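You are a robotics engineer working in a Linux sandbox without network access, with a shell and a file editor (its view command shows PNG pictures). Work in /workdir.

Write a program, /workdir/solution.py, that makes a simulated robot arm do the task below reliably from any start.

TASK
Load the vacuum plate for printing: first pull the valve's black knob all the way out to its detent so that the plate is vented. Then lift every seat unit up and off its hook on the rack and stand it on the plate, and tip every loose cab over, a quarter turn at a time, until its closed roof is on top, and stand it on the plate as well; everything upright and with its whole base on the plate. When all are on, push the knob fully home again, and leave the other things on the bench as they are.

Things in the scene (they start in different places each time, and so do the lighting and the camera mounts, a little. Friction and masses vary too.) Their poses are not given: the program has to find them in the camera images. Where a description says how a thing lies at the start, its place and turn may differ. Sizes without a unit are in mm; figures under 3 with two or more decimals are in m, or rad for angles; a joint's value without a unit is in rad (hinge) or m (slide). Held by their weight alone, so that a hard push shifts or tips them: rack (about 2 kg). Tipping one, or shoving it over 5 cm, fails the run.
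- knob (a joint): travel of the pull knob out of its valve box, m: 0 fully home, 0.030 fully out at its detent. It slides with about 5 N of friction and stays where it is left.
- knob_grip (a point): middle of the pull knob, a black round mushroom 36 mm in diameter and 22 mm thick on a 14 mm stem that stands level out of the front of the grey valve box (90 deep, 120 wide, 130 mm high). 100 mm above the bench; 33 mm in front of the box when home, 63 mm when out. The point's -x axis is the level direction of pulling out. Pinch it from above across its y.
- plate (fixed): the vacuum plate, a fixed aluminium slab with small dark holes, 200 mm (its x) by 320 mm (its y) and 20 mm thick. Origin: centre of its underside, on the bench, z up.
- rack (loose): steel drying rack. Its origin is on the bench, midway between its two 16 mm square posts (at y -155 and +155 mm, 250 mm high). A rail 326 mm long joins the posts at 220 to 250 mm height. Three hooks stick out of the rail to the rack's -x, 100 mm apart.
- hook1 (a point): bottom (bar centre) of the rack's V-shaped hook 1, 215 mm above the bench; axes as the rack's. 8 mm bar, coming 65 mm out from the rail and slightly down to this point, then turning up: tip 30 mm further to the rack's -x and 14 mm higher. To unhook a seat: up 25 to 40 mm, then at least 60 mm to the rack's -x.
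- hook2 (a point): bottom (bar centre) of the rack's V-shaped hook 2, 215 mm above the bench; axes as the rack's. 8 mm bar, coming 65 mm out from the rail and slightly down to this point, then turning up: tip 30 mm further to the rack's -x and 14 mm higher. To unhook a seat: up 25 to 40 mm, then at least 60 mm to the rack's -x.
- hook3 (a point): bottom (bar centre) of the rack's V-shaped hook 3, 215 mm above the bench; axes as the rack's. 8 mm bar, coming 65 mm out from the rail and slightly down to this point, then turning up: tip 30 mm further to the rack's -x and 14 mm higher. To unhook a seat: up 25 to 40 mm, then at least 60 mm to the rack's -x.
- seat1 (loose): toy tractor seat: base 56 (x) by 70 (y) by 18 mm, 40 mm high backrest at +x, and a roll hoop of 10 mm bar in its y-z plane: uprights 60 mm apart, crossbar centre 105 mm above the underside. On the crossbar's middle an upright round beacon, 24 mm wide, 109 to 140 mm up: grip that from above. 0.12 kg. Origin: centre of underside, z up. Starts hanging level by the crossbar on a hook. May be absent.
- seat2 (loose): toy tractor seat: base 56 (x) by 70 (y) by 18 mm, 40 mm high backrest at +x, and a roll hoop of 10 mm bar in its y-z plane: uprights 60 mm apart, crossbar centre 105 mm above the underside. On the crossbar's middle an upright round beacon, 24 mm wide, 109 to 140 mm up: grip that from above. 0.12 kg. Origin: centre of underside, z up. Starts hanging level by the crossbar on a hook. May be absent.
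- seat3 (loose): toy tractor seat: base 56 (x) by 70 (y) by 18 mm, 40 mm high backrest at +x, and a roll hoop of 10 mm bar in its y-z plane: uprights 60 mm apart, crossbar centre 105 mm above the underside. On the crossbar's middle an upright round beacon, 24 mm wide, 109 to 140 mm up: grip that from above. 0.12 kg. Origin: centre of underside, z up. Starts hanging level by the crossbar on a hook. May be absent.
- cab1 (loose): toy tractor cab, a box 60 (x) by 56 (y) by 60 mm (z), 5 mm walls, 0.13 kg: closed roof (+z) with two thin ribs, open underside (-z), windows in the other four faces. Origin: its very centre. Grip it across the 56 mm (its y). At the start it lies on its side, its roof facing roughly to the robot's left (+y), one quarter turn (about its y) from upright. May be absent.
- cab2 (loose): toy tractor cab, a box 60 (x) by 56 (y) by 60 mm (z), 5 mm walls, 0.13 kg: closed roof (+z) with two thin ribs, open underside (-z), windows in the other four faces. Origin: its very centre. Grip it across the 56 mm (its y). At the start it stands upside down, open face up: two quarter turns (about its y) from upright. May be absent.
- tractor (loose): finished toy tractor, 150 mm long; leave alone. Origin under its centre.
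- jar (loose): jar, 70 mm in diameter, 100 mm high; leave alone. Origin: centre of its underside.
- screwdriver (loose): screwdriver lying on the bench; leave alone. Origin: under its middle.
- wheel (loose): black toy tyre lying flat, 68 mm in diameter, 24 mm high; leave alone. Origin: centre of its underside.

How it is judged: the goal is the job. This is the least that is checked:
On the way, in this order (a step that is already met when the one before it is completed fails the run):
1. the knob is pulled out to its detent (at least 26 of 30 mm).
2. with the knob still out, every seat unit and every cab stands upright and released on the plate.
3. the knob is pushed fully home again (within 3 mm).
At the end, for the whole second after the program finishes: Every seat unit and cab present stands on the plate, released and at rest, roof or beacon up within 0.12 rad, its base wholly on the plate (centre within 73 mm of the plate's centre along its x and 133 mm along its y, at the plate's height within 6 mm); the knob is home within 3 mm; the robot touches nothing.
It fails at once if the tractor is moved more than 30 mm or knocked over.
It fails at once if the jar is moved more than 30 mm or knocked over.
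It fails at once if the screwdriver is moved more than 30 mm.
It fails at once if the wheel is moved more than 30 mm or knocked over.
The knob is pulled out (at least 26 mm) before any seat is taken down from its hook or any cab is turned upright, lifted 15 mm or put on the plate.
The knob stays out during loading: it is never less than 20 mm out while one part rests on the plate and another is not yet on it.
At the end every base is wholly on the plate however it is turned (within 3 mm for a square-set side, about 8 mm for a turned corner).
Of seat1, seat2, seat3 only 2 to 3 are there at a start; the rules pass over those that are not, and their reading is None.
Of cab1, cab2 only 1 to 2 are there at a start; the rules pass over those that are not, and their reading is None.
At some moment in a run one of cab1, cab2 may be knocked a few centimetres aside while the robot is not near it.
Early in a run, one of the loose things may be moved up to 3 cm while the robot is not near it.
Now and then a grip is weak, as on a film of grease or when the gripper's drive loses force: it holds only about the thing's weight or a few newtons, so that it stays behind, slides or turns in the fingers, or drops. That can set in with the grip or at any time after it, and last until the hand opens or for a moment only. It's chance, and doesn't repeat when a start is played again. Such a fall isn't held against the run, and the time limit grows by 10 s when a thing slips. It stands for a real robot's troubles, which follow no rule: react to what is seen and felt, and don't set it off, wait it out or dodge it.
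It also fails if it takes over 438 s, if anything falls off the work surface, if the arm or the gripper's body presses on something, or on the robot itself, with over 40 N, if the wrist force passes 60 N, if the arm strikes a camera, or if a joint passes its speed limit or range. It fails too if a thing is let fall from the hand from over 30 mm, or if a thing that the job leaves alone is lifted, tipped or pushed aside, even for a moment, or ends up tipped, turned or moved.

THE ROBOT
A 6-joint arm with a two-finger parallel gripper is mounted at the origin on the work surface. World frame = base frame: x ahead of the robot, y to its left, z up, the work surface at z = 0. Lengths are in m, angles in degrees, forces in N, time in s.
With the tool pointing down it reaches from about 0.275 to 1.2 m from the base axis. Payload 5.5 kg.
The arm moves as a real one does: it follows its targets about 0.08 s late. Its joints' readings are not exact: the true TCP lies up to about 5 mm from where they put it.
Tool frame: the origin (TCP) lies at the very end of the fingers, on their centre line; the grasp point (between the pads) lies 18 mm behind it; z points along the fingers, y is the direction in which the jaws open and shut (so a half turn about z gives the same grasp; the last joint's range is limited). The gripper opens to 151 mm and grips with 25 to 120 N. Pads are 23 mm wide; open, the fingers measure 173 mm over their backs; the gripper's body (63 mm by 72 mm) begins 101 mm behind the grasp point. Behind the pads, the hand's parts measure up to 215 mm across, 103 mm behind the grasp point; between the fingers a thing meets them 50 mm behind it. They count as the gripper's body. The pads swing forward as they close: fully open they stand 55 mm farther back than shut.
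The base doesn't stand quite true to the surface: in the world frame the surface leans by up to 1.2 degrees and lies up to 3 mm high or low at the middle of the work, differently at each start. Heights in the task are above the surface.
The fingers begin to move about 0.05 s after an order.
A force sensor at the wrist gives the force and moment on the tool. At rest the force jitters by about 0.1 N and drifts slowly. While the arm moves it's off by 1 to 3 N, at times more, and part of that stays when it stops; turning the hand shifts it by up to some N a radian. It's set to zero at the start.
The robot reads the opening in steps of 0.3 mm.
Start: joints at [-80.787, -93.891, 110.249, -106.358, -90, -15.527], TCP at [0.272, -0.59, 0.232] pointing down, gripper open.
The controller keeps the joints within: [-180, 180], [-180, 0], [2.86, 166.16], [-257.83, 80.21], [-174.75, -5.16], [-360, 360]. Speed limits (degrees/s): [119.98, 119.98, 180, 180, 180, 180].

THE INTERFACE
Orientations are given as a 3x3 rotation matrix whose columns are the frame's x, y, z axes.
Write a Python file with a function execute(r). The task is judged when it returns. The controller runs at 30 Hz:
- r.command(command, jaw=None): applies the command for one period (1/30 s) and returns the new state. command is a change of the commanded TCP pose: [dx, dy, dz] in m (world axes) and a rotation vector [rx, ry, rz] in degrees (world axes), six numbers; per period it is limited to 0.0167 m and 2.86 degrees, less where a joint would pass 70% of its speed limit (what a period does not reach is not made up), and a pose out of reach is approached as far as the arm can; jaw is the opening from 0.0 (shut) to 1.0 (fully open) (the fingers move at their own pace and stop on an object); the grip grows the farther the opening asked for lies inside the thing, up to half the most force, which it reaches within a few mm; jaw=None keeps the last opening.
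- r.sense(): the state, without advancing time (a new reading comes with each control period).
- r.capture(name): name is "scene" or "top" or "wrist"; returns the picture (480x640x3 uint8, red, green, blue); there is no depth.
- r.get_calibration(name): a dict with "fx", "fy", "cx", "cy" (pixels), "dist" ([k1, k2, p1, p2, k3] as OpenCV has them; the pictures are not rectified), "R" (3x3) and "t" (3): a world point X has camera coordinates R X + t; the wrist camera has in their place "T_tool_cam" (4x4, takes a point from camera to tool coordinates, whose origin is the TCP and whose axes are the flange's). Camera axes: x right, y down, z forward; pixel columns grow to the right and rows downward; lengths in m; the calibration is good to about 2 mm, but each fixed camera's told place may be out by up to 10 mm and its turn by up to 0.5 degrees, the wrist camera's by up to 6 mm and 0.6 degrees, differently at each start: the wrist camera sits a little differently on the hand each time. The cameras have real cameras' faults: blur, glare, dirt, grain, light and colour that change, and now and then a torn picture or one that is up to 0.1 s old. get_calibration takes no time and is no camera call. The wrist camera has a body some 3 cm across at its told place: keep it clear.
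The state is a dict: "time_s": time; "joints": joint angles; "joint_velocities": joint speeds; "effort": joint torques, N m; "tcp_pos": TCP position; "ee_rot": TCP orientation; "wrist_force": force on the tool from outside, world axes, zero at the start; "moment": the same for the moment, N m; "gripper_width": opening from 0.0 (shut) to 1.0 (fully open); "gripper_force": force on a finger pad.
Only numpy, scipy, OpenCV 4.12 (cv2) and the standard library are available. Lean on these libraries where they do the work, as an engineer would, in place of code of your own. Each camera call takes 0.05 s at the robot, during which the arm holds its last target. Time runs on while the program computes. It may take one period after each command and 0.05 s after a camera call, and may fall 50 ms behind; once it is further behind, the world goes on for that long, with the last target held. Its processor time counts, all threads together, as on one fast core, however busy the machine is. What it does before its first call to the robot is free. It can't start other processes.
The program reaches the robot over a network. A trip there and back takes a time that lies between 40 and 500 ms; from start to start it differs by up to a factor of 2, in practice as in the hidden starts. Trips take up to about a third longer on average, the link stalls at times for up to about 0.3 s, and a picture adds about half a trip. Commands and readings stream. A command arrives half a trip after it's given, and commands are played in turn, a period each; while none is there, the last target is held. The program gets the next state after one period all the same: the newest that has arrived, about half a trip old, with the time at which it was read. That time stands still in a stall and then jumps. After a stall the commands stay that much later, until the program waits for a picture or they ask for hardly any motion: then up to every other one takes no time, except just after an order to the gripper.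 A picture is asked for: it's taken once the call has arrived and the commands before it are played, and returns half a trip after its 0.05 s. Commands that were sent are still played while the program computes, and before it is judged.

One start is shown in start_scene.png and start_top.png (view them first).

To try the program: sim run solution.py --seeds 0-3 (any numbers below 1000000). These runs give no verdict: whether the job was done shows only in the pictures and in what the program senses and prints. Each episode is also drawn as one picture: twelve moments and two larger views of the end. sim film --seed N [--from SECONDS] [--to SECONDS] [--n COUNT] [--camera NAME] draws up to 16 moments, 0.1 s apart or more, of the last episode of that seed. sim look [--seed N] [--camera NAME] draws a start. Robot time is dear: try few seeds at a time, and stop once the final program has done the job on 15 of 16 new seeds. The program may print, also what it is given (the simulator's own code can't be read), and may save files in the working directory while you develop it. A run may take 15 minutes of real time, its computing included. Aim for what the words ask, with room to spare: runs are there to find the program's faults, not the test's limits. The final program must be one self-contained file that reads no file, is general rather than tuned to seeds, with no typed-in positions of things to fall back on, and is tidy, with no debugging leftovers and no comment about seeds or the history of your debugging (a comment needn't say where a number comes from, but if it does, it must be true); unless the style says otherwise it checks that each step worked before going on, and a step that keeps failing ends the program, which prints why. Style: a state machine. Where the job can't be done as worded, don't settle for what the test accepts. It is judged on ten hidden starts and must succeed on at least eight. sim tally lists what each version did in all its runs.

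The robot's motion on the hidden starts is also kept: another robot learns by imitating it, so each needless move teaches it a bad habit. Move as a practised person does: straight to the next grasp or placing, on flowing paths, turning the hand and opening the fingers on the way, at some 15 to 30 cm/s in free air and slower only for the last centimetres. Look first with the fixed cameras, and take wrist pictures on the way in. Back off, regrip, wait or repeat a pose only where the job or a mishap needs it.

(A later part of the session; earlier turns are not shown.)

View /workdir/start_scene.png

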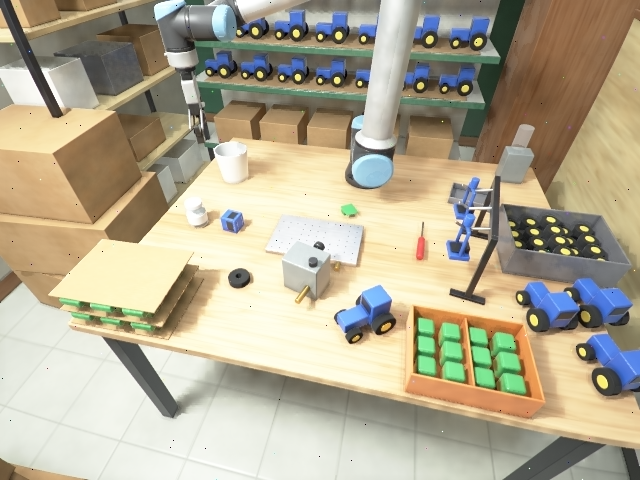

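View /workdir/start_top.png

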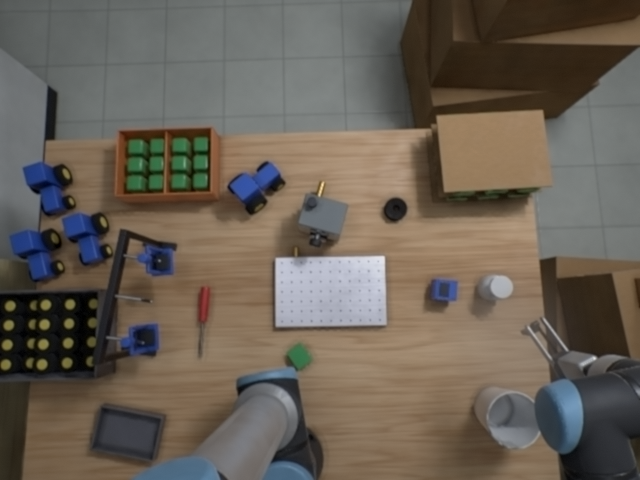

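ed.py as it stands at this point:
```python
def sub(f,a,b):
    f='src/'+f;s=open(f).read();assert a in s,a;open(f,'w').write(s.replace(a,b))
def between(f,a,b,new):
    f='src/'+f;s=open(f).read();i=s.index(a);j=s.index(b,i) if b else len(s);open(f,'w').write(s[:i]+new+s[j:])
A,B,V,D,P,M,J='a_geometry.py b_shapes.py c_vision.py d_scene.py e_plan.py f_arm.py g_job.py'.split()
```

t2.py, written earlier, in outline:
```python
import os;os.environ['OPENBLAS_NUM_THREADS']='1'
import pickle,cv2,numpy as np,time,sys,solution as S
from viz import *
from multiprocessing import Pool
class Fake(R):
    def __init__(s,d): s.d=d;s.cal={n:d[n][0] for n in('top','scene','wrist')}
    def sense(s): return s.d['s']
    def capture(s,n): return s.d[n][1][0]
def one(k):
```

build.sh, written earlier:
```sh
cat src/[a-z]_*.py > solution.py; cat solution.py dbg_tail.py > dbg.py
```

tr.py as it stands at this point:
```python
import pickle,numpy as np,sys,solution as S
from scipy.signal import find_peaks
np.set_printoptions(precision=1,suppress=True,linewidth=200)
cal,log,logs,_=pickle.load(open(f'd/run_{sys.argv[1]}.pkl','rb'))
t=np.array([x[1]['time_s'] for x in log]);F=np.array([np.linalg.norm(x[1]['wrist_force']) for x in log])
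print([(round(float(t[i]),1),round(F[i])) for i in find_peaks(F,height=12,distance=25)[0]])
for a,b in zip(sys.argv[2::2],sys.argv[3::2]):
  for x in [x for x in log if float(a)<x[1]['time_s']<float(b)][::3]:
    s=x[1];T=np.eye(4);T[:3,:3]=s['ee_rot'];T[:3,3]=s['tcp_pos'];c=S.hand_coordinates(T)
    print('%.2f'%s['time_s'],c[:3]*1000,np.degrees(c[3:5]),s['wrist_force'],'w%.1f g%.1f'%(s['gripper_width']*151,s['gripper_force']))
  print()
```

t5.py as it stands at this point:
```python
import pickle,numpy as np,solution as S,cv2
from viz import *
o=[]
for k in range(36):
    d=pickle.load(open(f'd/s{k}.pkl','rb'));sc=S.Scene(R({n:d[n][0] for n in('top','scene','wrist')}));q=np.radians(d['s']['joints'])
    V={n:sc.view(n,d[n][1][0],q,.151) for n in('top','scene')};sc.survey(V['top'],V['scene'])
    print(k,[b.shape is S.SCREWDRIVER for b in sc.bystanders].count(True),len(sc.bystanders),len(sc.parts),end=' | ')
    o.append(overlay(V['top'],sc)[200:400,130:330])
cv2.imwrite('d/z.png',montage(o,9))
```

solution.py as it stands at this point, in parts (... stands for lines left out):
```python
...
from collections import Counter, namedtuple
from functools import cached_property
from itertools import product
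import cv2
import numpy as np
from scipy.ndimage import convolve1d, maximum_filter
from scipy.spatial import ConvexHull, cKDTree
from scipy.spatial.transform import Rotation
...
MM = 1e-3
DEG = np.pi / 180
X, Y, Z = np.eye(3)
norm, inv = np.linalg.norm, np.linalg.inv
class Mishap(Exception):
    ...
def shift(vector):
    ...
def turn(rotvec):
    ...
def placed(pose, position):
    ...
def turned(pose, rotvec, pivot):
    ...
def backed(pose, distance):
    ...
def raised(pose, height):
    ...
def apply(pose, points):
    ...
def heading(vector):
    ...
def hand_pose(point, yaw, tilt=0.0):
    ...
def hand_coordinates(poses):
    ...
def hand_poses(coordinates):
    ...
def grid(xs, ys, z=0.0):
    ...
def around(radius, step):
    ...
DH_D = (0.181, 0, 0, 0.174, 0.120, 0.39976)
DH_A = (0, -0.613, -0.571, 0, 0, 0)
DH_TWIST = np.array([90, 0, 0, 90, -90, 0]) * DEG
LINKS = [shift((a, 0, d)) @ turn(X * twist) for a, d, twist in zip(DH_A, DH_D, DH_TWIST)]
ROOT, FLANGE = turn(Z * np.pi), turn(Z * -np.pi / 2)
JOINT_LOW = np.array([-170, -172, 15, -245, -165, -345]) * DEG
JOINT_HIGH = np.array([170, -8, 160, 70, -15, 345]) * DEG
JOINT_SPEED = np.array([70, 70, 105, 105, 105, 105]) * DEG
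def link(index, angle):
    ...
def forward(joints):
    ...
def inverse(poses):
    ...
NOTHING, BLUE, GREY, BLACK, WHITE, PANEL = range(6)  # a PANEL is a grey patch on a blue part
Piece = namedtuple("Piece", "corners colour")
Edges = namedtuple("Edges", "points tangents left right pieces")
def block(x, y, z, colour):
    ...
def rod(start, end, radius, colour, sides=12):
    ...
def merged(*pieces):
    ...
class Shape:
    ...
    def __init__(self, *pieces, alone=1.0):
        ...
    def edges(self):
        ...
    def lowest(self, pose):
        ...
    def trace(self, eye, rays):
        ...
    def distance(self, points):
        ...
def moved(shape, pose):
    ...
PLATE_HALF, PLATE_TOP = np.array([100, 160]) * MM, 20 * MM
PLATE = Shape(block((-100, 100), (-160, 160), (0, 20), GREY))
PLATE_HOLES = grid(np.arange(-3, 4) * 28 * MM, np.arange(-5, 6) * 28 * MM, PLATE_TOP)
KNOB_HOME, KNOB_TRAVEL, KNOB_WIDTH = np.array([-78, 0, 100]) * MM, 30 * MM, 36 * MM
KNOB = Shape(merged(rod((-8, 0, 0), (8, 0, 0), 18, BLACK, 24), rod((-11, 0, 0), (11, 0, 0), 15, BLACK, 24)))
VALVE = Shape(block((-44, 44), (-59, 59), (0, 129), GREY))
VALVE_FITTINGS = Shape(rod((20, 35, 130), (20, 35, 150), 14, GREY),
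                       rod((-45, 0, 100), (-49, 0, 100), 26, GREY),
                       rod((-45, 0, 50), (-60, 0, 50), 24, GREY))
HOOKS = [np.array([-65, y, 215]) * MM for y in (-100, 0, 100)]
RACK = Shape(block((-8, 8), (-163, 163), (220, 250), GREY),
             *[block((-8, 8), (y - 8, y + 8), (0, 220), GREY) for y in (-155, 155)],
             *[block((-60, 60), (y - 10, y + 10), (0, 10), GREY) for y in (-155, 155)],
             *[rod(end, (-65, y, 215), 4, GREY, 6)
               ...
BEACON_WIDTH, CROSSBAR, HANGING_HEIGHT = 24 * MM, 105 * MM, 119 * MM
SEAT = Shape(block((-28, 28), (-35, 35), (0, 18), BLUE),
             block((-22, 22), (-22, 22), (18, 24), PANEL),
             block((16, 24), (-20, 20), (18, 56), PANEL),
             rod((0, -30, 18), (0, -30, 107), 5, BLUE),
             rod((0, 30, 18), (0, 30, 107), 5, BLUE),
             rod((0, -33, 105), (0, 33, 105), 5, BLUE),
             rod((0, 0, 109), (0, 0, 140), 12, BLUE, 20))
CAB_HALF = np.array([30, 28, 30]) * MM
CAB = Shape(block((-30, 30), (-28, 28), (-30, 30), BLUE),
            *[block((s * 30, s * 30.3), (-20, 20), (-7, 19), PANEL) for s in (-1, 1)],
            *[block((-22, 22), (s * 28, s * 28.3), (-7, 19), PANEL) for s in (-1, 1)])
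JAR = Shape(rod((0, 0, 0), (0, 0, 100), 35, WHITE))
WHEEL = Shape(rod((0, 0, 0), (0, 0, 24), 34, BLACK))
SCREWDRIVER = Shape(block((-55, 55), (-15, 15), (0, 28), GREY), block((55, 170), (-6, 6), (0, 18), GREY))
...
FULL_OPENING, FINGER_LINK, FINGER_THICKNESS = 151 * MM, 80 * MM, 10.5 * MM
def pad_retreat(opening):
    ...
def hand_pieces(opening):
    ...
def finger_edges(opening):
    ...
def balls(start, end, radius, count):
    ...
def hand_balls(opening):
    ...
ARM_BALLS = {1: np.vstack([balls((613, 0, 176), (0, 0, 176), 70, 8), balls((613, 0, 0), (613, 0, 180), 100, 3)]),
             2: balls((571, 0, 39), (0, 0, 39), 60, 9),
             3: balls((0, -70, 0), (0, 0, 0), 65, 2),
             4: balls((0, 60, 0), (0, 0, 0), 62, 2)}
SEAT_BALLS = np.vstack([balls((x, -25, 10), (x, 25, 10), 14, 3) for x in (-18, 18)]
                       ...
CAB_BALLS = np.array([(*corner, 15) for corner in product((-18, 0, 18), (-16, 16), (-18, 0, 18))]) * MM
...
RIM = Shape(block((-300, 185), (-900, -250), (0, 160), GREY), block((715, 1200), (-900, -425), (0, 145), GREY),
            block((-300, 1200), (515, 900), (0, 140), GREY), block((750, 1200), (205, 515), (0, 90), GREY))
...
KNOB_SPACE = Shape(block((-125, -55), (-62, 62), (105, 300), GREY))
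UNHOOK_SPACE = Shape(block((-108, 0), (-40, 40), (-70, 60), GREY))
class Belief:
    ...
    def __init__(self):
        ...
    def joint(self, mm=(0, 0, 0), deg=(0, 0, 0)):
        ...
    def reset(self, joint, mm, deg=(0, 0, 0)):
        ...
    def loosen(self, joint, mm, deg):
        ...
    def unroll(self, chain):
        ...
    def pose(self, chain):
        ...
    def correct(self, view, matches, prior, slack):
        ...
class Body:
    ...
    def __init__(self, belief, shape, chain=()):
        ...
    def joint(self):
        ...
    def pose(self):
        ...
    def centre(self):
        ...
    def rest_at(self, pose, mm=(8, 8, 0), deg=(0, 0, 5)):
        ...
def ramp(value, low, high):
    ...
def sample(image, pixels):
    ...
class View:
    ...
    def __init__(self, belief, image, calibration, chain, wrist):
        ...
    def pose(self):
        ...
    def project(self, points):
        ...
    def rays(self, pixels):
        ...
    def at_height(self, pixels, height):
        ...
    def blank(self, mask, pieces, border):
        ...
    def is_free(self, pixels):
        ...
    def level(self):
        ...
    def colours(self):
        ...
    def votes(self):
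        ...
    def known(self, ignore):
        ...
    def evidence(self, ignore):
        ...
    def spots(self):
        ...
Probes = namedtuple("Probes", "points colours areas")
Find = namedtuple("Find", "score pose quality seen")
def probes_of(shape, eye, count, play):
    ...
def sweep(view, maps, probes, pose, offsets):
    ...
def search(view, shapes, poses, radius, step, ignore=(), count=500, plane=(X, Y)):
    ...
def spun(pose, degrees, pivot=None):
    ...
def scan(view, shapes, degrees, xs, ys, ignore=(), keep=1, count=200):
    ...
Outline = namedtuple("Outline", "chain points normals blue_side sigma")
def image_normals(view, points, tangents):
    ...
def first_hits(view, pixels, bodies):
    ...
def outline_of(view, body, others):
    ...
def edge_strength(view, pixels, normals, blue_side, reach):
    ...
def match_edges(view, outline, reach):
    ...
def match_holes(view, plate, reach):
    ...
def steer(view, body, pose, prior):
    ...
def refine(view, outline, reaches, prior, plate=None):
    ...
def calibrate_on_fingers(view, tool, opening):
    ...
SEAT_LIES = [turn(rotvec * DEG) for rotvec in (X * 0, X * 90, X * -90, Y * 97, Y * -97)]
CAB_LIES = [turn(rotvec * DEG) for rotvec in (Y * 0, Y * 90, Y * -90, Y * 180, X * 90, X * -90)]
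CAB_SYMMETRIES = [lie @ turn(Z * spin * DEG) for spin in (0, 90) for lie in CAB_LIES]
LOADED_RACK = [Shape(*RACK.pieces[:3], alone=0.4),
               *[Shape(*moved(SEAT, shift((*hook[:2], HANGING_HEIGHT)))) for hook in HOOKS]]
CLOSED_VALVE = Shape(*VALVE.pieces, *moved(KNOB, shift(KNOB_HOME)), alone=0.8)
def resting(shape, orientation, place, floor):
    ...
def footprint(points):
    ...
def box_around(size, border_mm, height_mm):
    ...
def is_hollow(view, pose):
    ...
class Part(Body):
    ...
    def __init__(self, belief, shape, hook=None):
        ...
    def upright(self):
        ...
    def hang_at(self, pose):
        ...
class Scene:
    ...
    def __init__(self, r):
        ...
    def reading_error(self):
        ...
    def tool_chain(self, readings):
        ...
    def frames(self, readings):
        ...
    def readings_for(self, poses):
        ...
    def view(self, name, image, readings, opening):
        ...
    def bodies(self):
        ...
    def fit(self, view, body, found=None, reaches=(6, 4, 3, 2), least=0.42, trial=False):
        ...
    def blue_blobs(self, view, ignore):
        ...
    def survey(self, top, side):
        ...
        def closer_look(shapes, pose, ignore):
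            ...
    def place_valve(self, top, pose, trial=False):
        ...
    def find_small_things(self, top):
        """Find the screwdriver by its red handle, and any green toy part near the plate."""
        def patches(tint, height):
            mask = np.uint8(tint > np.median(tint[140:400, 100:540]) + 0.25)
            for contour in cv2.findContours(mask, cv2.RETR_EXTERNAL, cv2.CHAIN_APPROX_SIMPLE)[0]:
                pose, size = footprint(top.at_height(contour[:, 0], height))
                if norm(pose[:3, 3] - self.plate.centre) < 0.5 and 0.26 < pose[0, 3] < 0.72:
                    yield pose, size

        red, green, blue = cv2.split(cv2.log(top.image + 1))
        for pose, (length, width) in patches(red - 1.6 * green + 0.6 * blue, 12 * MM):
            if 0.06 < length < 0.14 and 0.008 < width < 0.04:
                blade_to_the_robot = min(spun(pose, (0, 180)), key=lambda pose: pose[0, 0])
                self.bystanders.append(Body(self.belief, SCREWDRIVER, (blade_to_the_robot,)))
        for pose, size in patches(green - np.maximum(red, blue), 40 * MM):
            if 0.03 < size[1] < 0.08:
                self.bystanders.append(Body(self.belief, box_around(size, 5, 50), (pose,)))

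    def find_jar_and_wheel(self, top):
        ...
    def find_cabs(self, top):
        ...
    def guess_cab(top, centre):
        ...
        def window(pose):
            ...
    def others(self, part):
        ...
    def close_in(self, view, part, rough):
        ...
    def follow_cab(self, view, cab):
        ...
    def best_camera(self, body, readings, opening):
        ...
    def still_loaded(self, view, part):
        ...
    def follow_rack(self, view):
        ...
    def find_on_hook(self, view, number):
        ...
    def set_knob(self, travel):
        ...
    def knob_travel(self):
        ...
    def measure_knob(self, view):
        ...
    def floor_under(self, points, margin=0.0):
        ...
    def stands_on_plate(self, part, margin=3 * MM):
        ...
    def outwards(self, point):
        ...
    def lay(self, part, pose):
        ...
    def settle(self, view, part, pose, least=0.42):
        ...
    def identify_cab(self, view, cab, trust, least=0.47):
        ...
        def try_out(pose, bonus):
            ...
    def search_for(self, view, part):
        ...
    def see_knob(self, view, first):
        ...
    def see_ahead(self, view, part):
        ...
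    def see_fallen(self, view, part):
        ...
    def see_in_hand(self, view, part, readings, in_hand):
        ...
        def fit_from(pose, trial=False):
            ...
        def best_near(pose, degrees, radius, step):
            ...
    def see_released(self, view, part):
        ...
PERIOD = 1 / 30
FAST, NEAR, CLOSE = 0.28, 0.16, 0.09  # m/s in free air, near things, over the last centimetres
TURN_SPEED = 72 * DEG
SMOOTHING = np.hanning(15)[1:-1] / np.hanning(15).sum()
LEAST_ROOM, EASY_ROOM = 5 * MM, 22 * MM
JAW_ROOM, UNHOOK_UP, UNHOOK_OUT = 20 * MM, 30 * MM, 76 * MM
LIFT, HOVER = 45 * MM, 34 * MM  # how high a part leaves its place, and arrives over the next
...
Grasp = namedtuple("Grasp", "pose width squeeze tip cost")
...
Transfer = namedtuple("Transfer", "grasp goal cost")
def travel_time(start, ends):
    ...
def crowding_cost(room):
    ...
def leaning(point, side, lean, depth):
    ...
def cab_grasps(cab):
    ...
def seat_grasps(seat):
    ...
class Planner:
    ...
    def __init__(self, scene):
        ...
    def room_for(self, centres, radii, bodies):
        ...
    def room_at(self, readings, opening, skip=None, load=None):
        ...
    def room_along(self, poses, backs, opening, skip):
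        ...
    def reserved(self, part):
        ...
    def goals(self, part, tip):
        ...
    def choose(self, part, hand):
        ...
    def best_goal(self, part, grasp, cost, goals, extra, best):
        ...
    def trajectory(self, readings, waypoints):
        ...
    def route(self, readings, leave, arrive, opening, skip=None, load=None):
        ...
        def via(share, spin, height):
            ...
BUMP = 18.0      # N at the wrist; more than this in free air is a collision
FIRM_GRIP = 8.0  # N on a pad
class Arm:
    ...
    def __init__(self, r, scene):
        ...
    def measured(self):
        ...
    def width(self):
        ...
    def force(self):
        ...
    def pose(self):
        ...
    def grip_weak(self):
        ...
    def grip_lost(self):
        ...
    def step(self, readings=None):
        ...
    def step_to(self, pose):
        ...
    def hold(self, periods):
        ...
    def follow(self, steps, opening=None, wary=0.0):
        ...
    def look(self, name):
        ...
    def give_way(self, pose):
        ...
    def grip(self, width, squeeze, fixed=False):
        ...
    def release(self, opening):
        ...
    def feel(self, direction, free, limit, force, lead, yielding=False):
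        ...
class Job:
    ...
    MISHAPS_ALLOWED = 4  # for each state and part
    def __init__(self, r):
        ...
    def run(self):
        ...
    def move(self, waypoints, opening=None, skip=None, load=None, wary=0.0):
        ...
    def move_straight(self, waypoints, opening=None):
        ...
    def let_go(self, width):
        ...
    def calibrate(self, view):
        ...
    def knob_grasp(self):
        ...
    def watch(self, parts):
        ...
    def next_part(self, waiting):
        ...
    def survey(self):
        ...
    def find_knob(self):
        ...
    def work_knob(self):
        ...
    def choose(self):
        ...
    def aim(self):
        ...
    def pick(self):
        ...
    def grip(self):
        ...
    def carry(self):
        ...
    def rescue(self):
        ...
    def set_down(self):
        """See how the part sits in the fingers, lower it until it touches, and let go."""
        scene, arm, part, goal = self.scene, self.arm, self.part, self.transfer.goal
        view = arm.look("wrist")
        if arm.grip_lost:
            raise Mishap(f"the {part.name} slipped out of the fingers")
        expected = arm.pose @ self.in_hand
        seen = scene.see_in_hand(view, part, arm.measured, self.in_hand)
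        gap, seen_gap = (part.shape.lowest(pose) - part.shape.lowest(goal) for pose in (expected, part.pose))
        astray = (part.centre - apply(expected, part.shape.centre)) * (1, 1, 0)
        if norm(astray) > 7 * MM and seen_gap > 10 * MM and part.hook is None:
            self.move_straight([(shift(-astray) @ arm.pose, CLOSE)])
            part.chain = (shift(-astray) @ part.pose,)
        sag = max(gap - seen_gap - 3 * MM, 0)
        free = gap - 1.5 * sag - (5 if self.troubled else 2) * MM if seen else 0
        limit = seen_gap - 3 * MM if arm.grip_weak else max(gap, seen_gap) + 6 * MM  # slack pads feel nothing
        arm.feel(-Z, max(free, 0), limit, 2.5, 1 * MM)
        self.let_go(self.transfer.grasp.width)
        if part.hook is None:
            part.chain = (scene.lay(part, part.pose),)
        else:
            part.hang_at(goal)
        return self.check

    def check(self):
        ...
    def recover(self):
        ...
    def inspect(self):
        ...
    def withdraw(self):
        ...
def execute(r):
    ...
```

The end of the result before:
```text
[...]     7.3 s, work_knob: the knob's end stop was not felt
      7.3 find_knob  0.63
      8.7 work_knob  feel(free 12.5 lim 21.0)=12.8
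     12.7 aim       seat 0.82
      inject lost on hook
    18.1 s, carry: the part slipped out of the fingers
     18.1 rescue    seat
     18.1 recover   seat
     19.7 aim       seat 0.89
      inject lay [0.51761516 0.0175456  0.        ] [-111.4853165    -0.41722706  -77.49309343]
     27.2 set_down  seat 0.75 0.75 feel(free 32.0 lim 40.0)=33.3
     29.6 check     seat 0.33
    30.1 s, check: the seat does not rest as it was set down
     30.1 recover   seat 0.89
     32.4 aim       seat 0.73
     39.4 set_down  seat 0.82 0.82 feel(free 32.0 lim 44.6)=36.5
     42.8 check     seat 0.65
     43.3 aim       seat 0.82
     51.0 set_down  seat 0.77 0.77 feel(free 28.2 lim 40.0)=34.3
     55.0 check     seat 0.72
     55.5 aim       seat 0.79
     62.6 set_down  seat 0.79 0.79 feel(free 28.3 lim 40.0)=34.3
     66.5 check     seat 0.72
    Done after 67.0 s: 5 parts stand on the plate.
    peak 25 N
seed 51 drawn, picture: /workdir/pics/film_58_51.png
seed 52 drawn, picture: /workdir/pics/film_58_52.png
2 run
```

```bash
cd /workdir && python3 - <<'E'
from ed import *
sub(J,'''        sag = max(gap - seen_gap - 3 * MM, 0)
        free = gap - 1.5 * sag - (5 if self.troubled else 2) * MM if seen else 0
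''','''        sag = max(gap - seen_gap - (4.5 if part.shape is SEAT else 2) * MM, 0)  # beyond what the fit errs by
        free = gap - sag - min(sag, 4 * MM) - (5 if self.troubled else 2) * MM if seen else 0
''')
sub(D,"0.26 < pose[0, 3] < 0.72:","pose[0, 3] < 0.7:")
sub(D,"if 0.03 < size[1] < 0.08:","if 0.03 < size[1] < 0.08 and pose[0, 3] > 0.26:")
E
sh build.sh; sed -i 's/\[b.shape is S.SCREWDRIVER for b in sc.bystanders\].count(True)/[b.pose[:2,3].round(2).tolist() for b in sc.bystanders if b.shape is S.SCREWDRIVER]/' t5.py; python3 t5.py
cat > sp.py <<'E'
import pickle,numpy as np,sys,cv2
from scipy.spatial.transform import Rotation as R
cal,log,_,_=pickle.load(open(f'd/run_{sys.argv[1]}.pkl','rb'))
t,i=np.unique([x[1]['time_s'] for x in log],return_index=True);S=[log[k][1] for k in i]
tt=np.arange(0,t[-1],.1);P=np.array([s['tcp_pos'] for s in S]);P=np.c_[[np.interp(tt,t,p) for p in P.T]].T
v=np.r_[0,np.linalg.norm(np.diff(P,axis=0),axis=1)*10];w=np.interp(tt,t,[s['gripper_width'] for s in S])
im=np.full((800,1800,3),255,np.uint8)
for row in range(2):
    m=(tt>=45*row)&(tt<45*row+45);x=(tt[m]-45*row)*40;b=390+400*row
    for s in range(46): cv2.line(im,(s*40,b-380),(s*40,b),(230,230,230));cv2.putText(im,str(s+45*row),(s*40,b+9),0,.3,(0,0,0))
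    for y,c in((v*1000,(0,0,255)),(P[:,2]*1000,(255,0,0)),(w*151,(0,150,0))): cv2.polylines(im,[np.c_[x,b-y[m]].astype(np.int32)],False,c,2)
cv2.imwrite('d/z.png',im);print('still',np.mean(v<.005),'slow',np.mean(v<.05))
E
python3 sp.py 5bab
```

View /workdir/d/z.png

```text
0 [[0.36, 0.3]] 6 4 | 1 [[0.43, 0.25]] 6 3 | 2 [[0.41, 0.26], [0.61, 0.43]] 7 4 | 3 [[0.37, 0.27]] 5 3 | 4 [[0.44, 0.27]] 5 4 | 5 [[0.37, 0.26]] 5 4 | 6 [[0.36, 0.26]] 5 3 | 7 [[0.37, 0.24], [0.65, 0.3]] 7 4 | 8 [[0.42, 0.25]] 6 3 | 9 [[0.41, 0.22]] 6 4 | 10 [[0.26, 0.37]] 6 5 | 11 [[0.33, 0.21]] 6 4 | 12 [[0.36, 0.22]] 6 4 | 13 [[0.35, 0.21]] 5 4 | 14 [[0.43, 0.27]] 5 3 | 15 [[0.38, 0.2]] 6 5 | 16 [[0.37, 0.24]] 5 3 | 17 [[0.42, 0.29]] 6 4 | 18 [[0.37, 0.24]] 6 4 | 19 [[0.42, 0.24]] 6 4 | 20 [[0.38, 0.24]] 5 4 | 21 [[0.38, 0.18]] 6 4 | 22 [[0.41, 0.22]] 5 5 | 23 [[0.44, 0.21]] 5 5 | 24 [[0.35, 0.27]] 6 3 | 25 [[0.37, 0.23]] 6 5 | 26 [[0.3, 0.28]] 6 5 | 27 [[0.41, 0.26]] 5 4 | 28 [[0.3, 0.12]] 6 3 | 29 [[0.25, 0.25]] 6 4 | 30 [[0.39, 0.25]] 6 3 | 31 [[0.38, 0.25]] 5 5 | 32 [[0.39, 0.26]] 6 4 | 33 [[0.36, 0.22]] 6 3 | 34 [[0.38, 0.24]] 6 5 | 35 [[0.32, 0.25]] 5 4 | still 0.4355444305381727 slow 0.6182728410513142
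```

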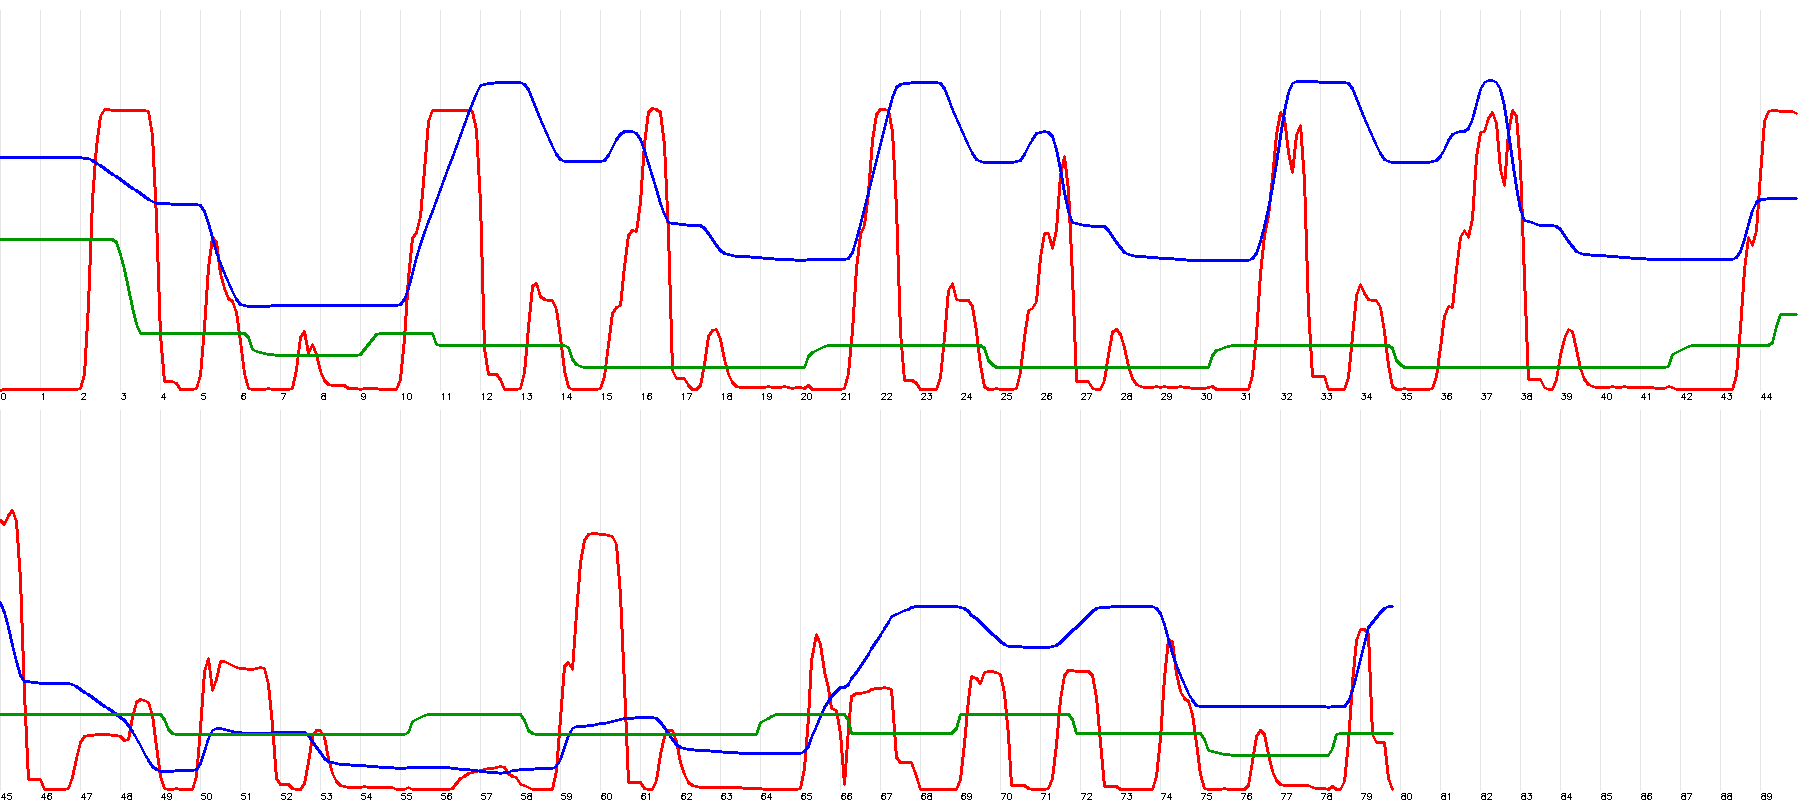

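```bash
cd /workdir && cat > t6.py <<'E'
import t2,solution as S,numpy as np
from multiprocessing import Pool
def one(k):
    keep=[];I=S.Job.__init__
    def init(s,r): I(s,r);keep.append(s)
    S.Job.__init__=init;t2.one(k);S.Job.__init__=I
    J=keep[0];sc=J.scene;out=[]
    for p in sc.parts:
        if p.shape is S.CAB:
            r=[]
            for name in('top','scene','wrist'):
                v=sc.view(name,np.zeros((480,640,3),np.uint8),J.arm.readings,.056)
                pts=S.apply(p.pose,S.around(.03,.01));eye=v.pose[:3,3]
                front=[b for b in sc.others(p) if np.linalg.norm(b.centre-eye)<np.linalg.norm(p.centre-eye)]
                r.append('%.1f/%.1f'%tuple(S.sample(v.known(o),v.project(pts)[None]).mean() for o in(sc.others(p),front)))
            out.append(' '.join(r)+' d%.0f'%(1000*np.linalg.norm(p.centre-J.arm.pose[:3,3])))
    return f'{k} '+' | '.join(out)
for l in Pool(4).imap(one,range(36)):print(l)
E
python3 t6.py
```

```text
0 0.0/0.0 1.0/1.0 0.4/0.4 d223 | 0.0/0.0 1.0/1.0 1.0/1.0 d203
1 0.0/0.0 0.8/0.8 0.6/0.6 d188
2 0.0/0.0 0.7/0.7 1.0/1.0 d163 | 0.0/0.0 0.9/0.9 0.0/0.0 d245
3 1.0/1.0 1.0/1.0 1.0/1.0 d189
4 0.0/0.0 0.8/0.8 0.2/0.2 d185 | 0.0/0.0 0.1/0.1 0.0/0.0 d280
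5 0.0/0.0 1.0/1.0 0.1/0.1 d208
6 0.5/0.5 1.0/1.0 0.0/0.0 d229
7 0.0/0.0 0.6/0.6 0.0/0.0 d198 | 0.1/0.1 0.2/0.2 0.9/0.9 d146
8 0.0/0.0 1.0/1.0 0.1/0.1 d208
9 0.0/0.0 0.6/0.6 0.8/0.8 d208
10 0.0/0.0 0.8/1.0 1.0/1.0 d215 | 0.0/0.0 0.1/0.7 1.0/1.0 d261
11 0.0/0.0 1.0/1.0 0.9/0.9 d181
12 0.0/0.0 0.6/0.6 0.2/0.2 d217 | 0.0/0.0 1.0/1.0 0.4/0.4 d163
13 0.8/0.8 1.0/1.0 0.0/0.0 d282
14 0.0/0.0 0.7/0.7 0.4/0.4 d213
15 0.6/0.6 1.0/1.0 0.8/0.8 d218 | 0.0/0.0 1.0/1.0 1.0/1.0 d177
16 0.5/0.5 1.0/1.0 1.0/1.0 d223
17 0.8/0.8 0.7/1.0 1.0/1.0 d272 | 0.0/0.0 1.0/1.0 0.8/0.8 d201
18 0.0/0.0 0.7/0.7 0.2/0.2 d184 | 0.0/0.0 0.0/0.0 0.0/0.0 d277
19 0.1/0.1 1.0/1.0 1.0/1.0 d248 | 0.0/0.0 1.0/1.0 0.0/0.0 d192
20 1.0/1.0 1.0/1.0 1.0/1.0 d207
21 0.0/0.0 0.7/0.7 0.1/0.1 d224
22 0.0/0.0 0.3/0.3 0.8/0.8 d150 | 0.0/0.0 0.7/0.7 0.2/0.2 d215
23 0.0/0.0 0.4/0.4 0.0/0.0 d249 | 0.0/0.0 0.9/0.9 0.6/0.6 d173
24 0.0/0.0 0.9/0.9 0.0/0.0 d246
25 0.0/0.0 0.7/0.7 0.8/0.8 d201 | 0.0/0.0 0.1/0.1 0.9/0.9 d144
26 1.0/1.0 0.6/0.9 1.0/1.0 d266 | 1.0/1.0 0.9/1.0 1.0/1.0 d251
27 0.0/0.0 0.7/0.8 0.0/0.0 d225 | 0.0/0.0 1.0/1.0 1.0/1.0 d199
28 1.0/1.0 1.0/1.0 0.3/0.3 d307
29 0.0/0.0 1.0/1.0 0.0/0.0 d221 | 0.0/0.0 0.3/0.8 0.9/0.9 d176
30 0.0/0.0 0.5/0.5 0.8/0.8 d157
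31 0.0/0.0 0.3/0.3 0.9/0.9 d153 | 0.0/0.0 0.8/0.8 0.3/0.3 d207
32 0.0/0.0 0.5/0.5 0.2/0.2 d237 | 0.0/0.0 1.0/1.0 0.2/0.2 d170
33 0.0/0.0 0.8/0.8 0.4/0.4 d197
34 0.0/0.0 0.4/0.5 0.7/0.7 d150 | 0.0/0.0 0.8/0.8 0.8/0.8 d207
35 1.0/1.0 0.9/1.0 1.0/1.0 d283
```

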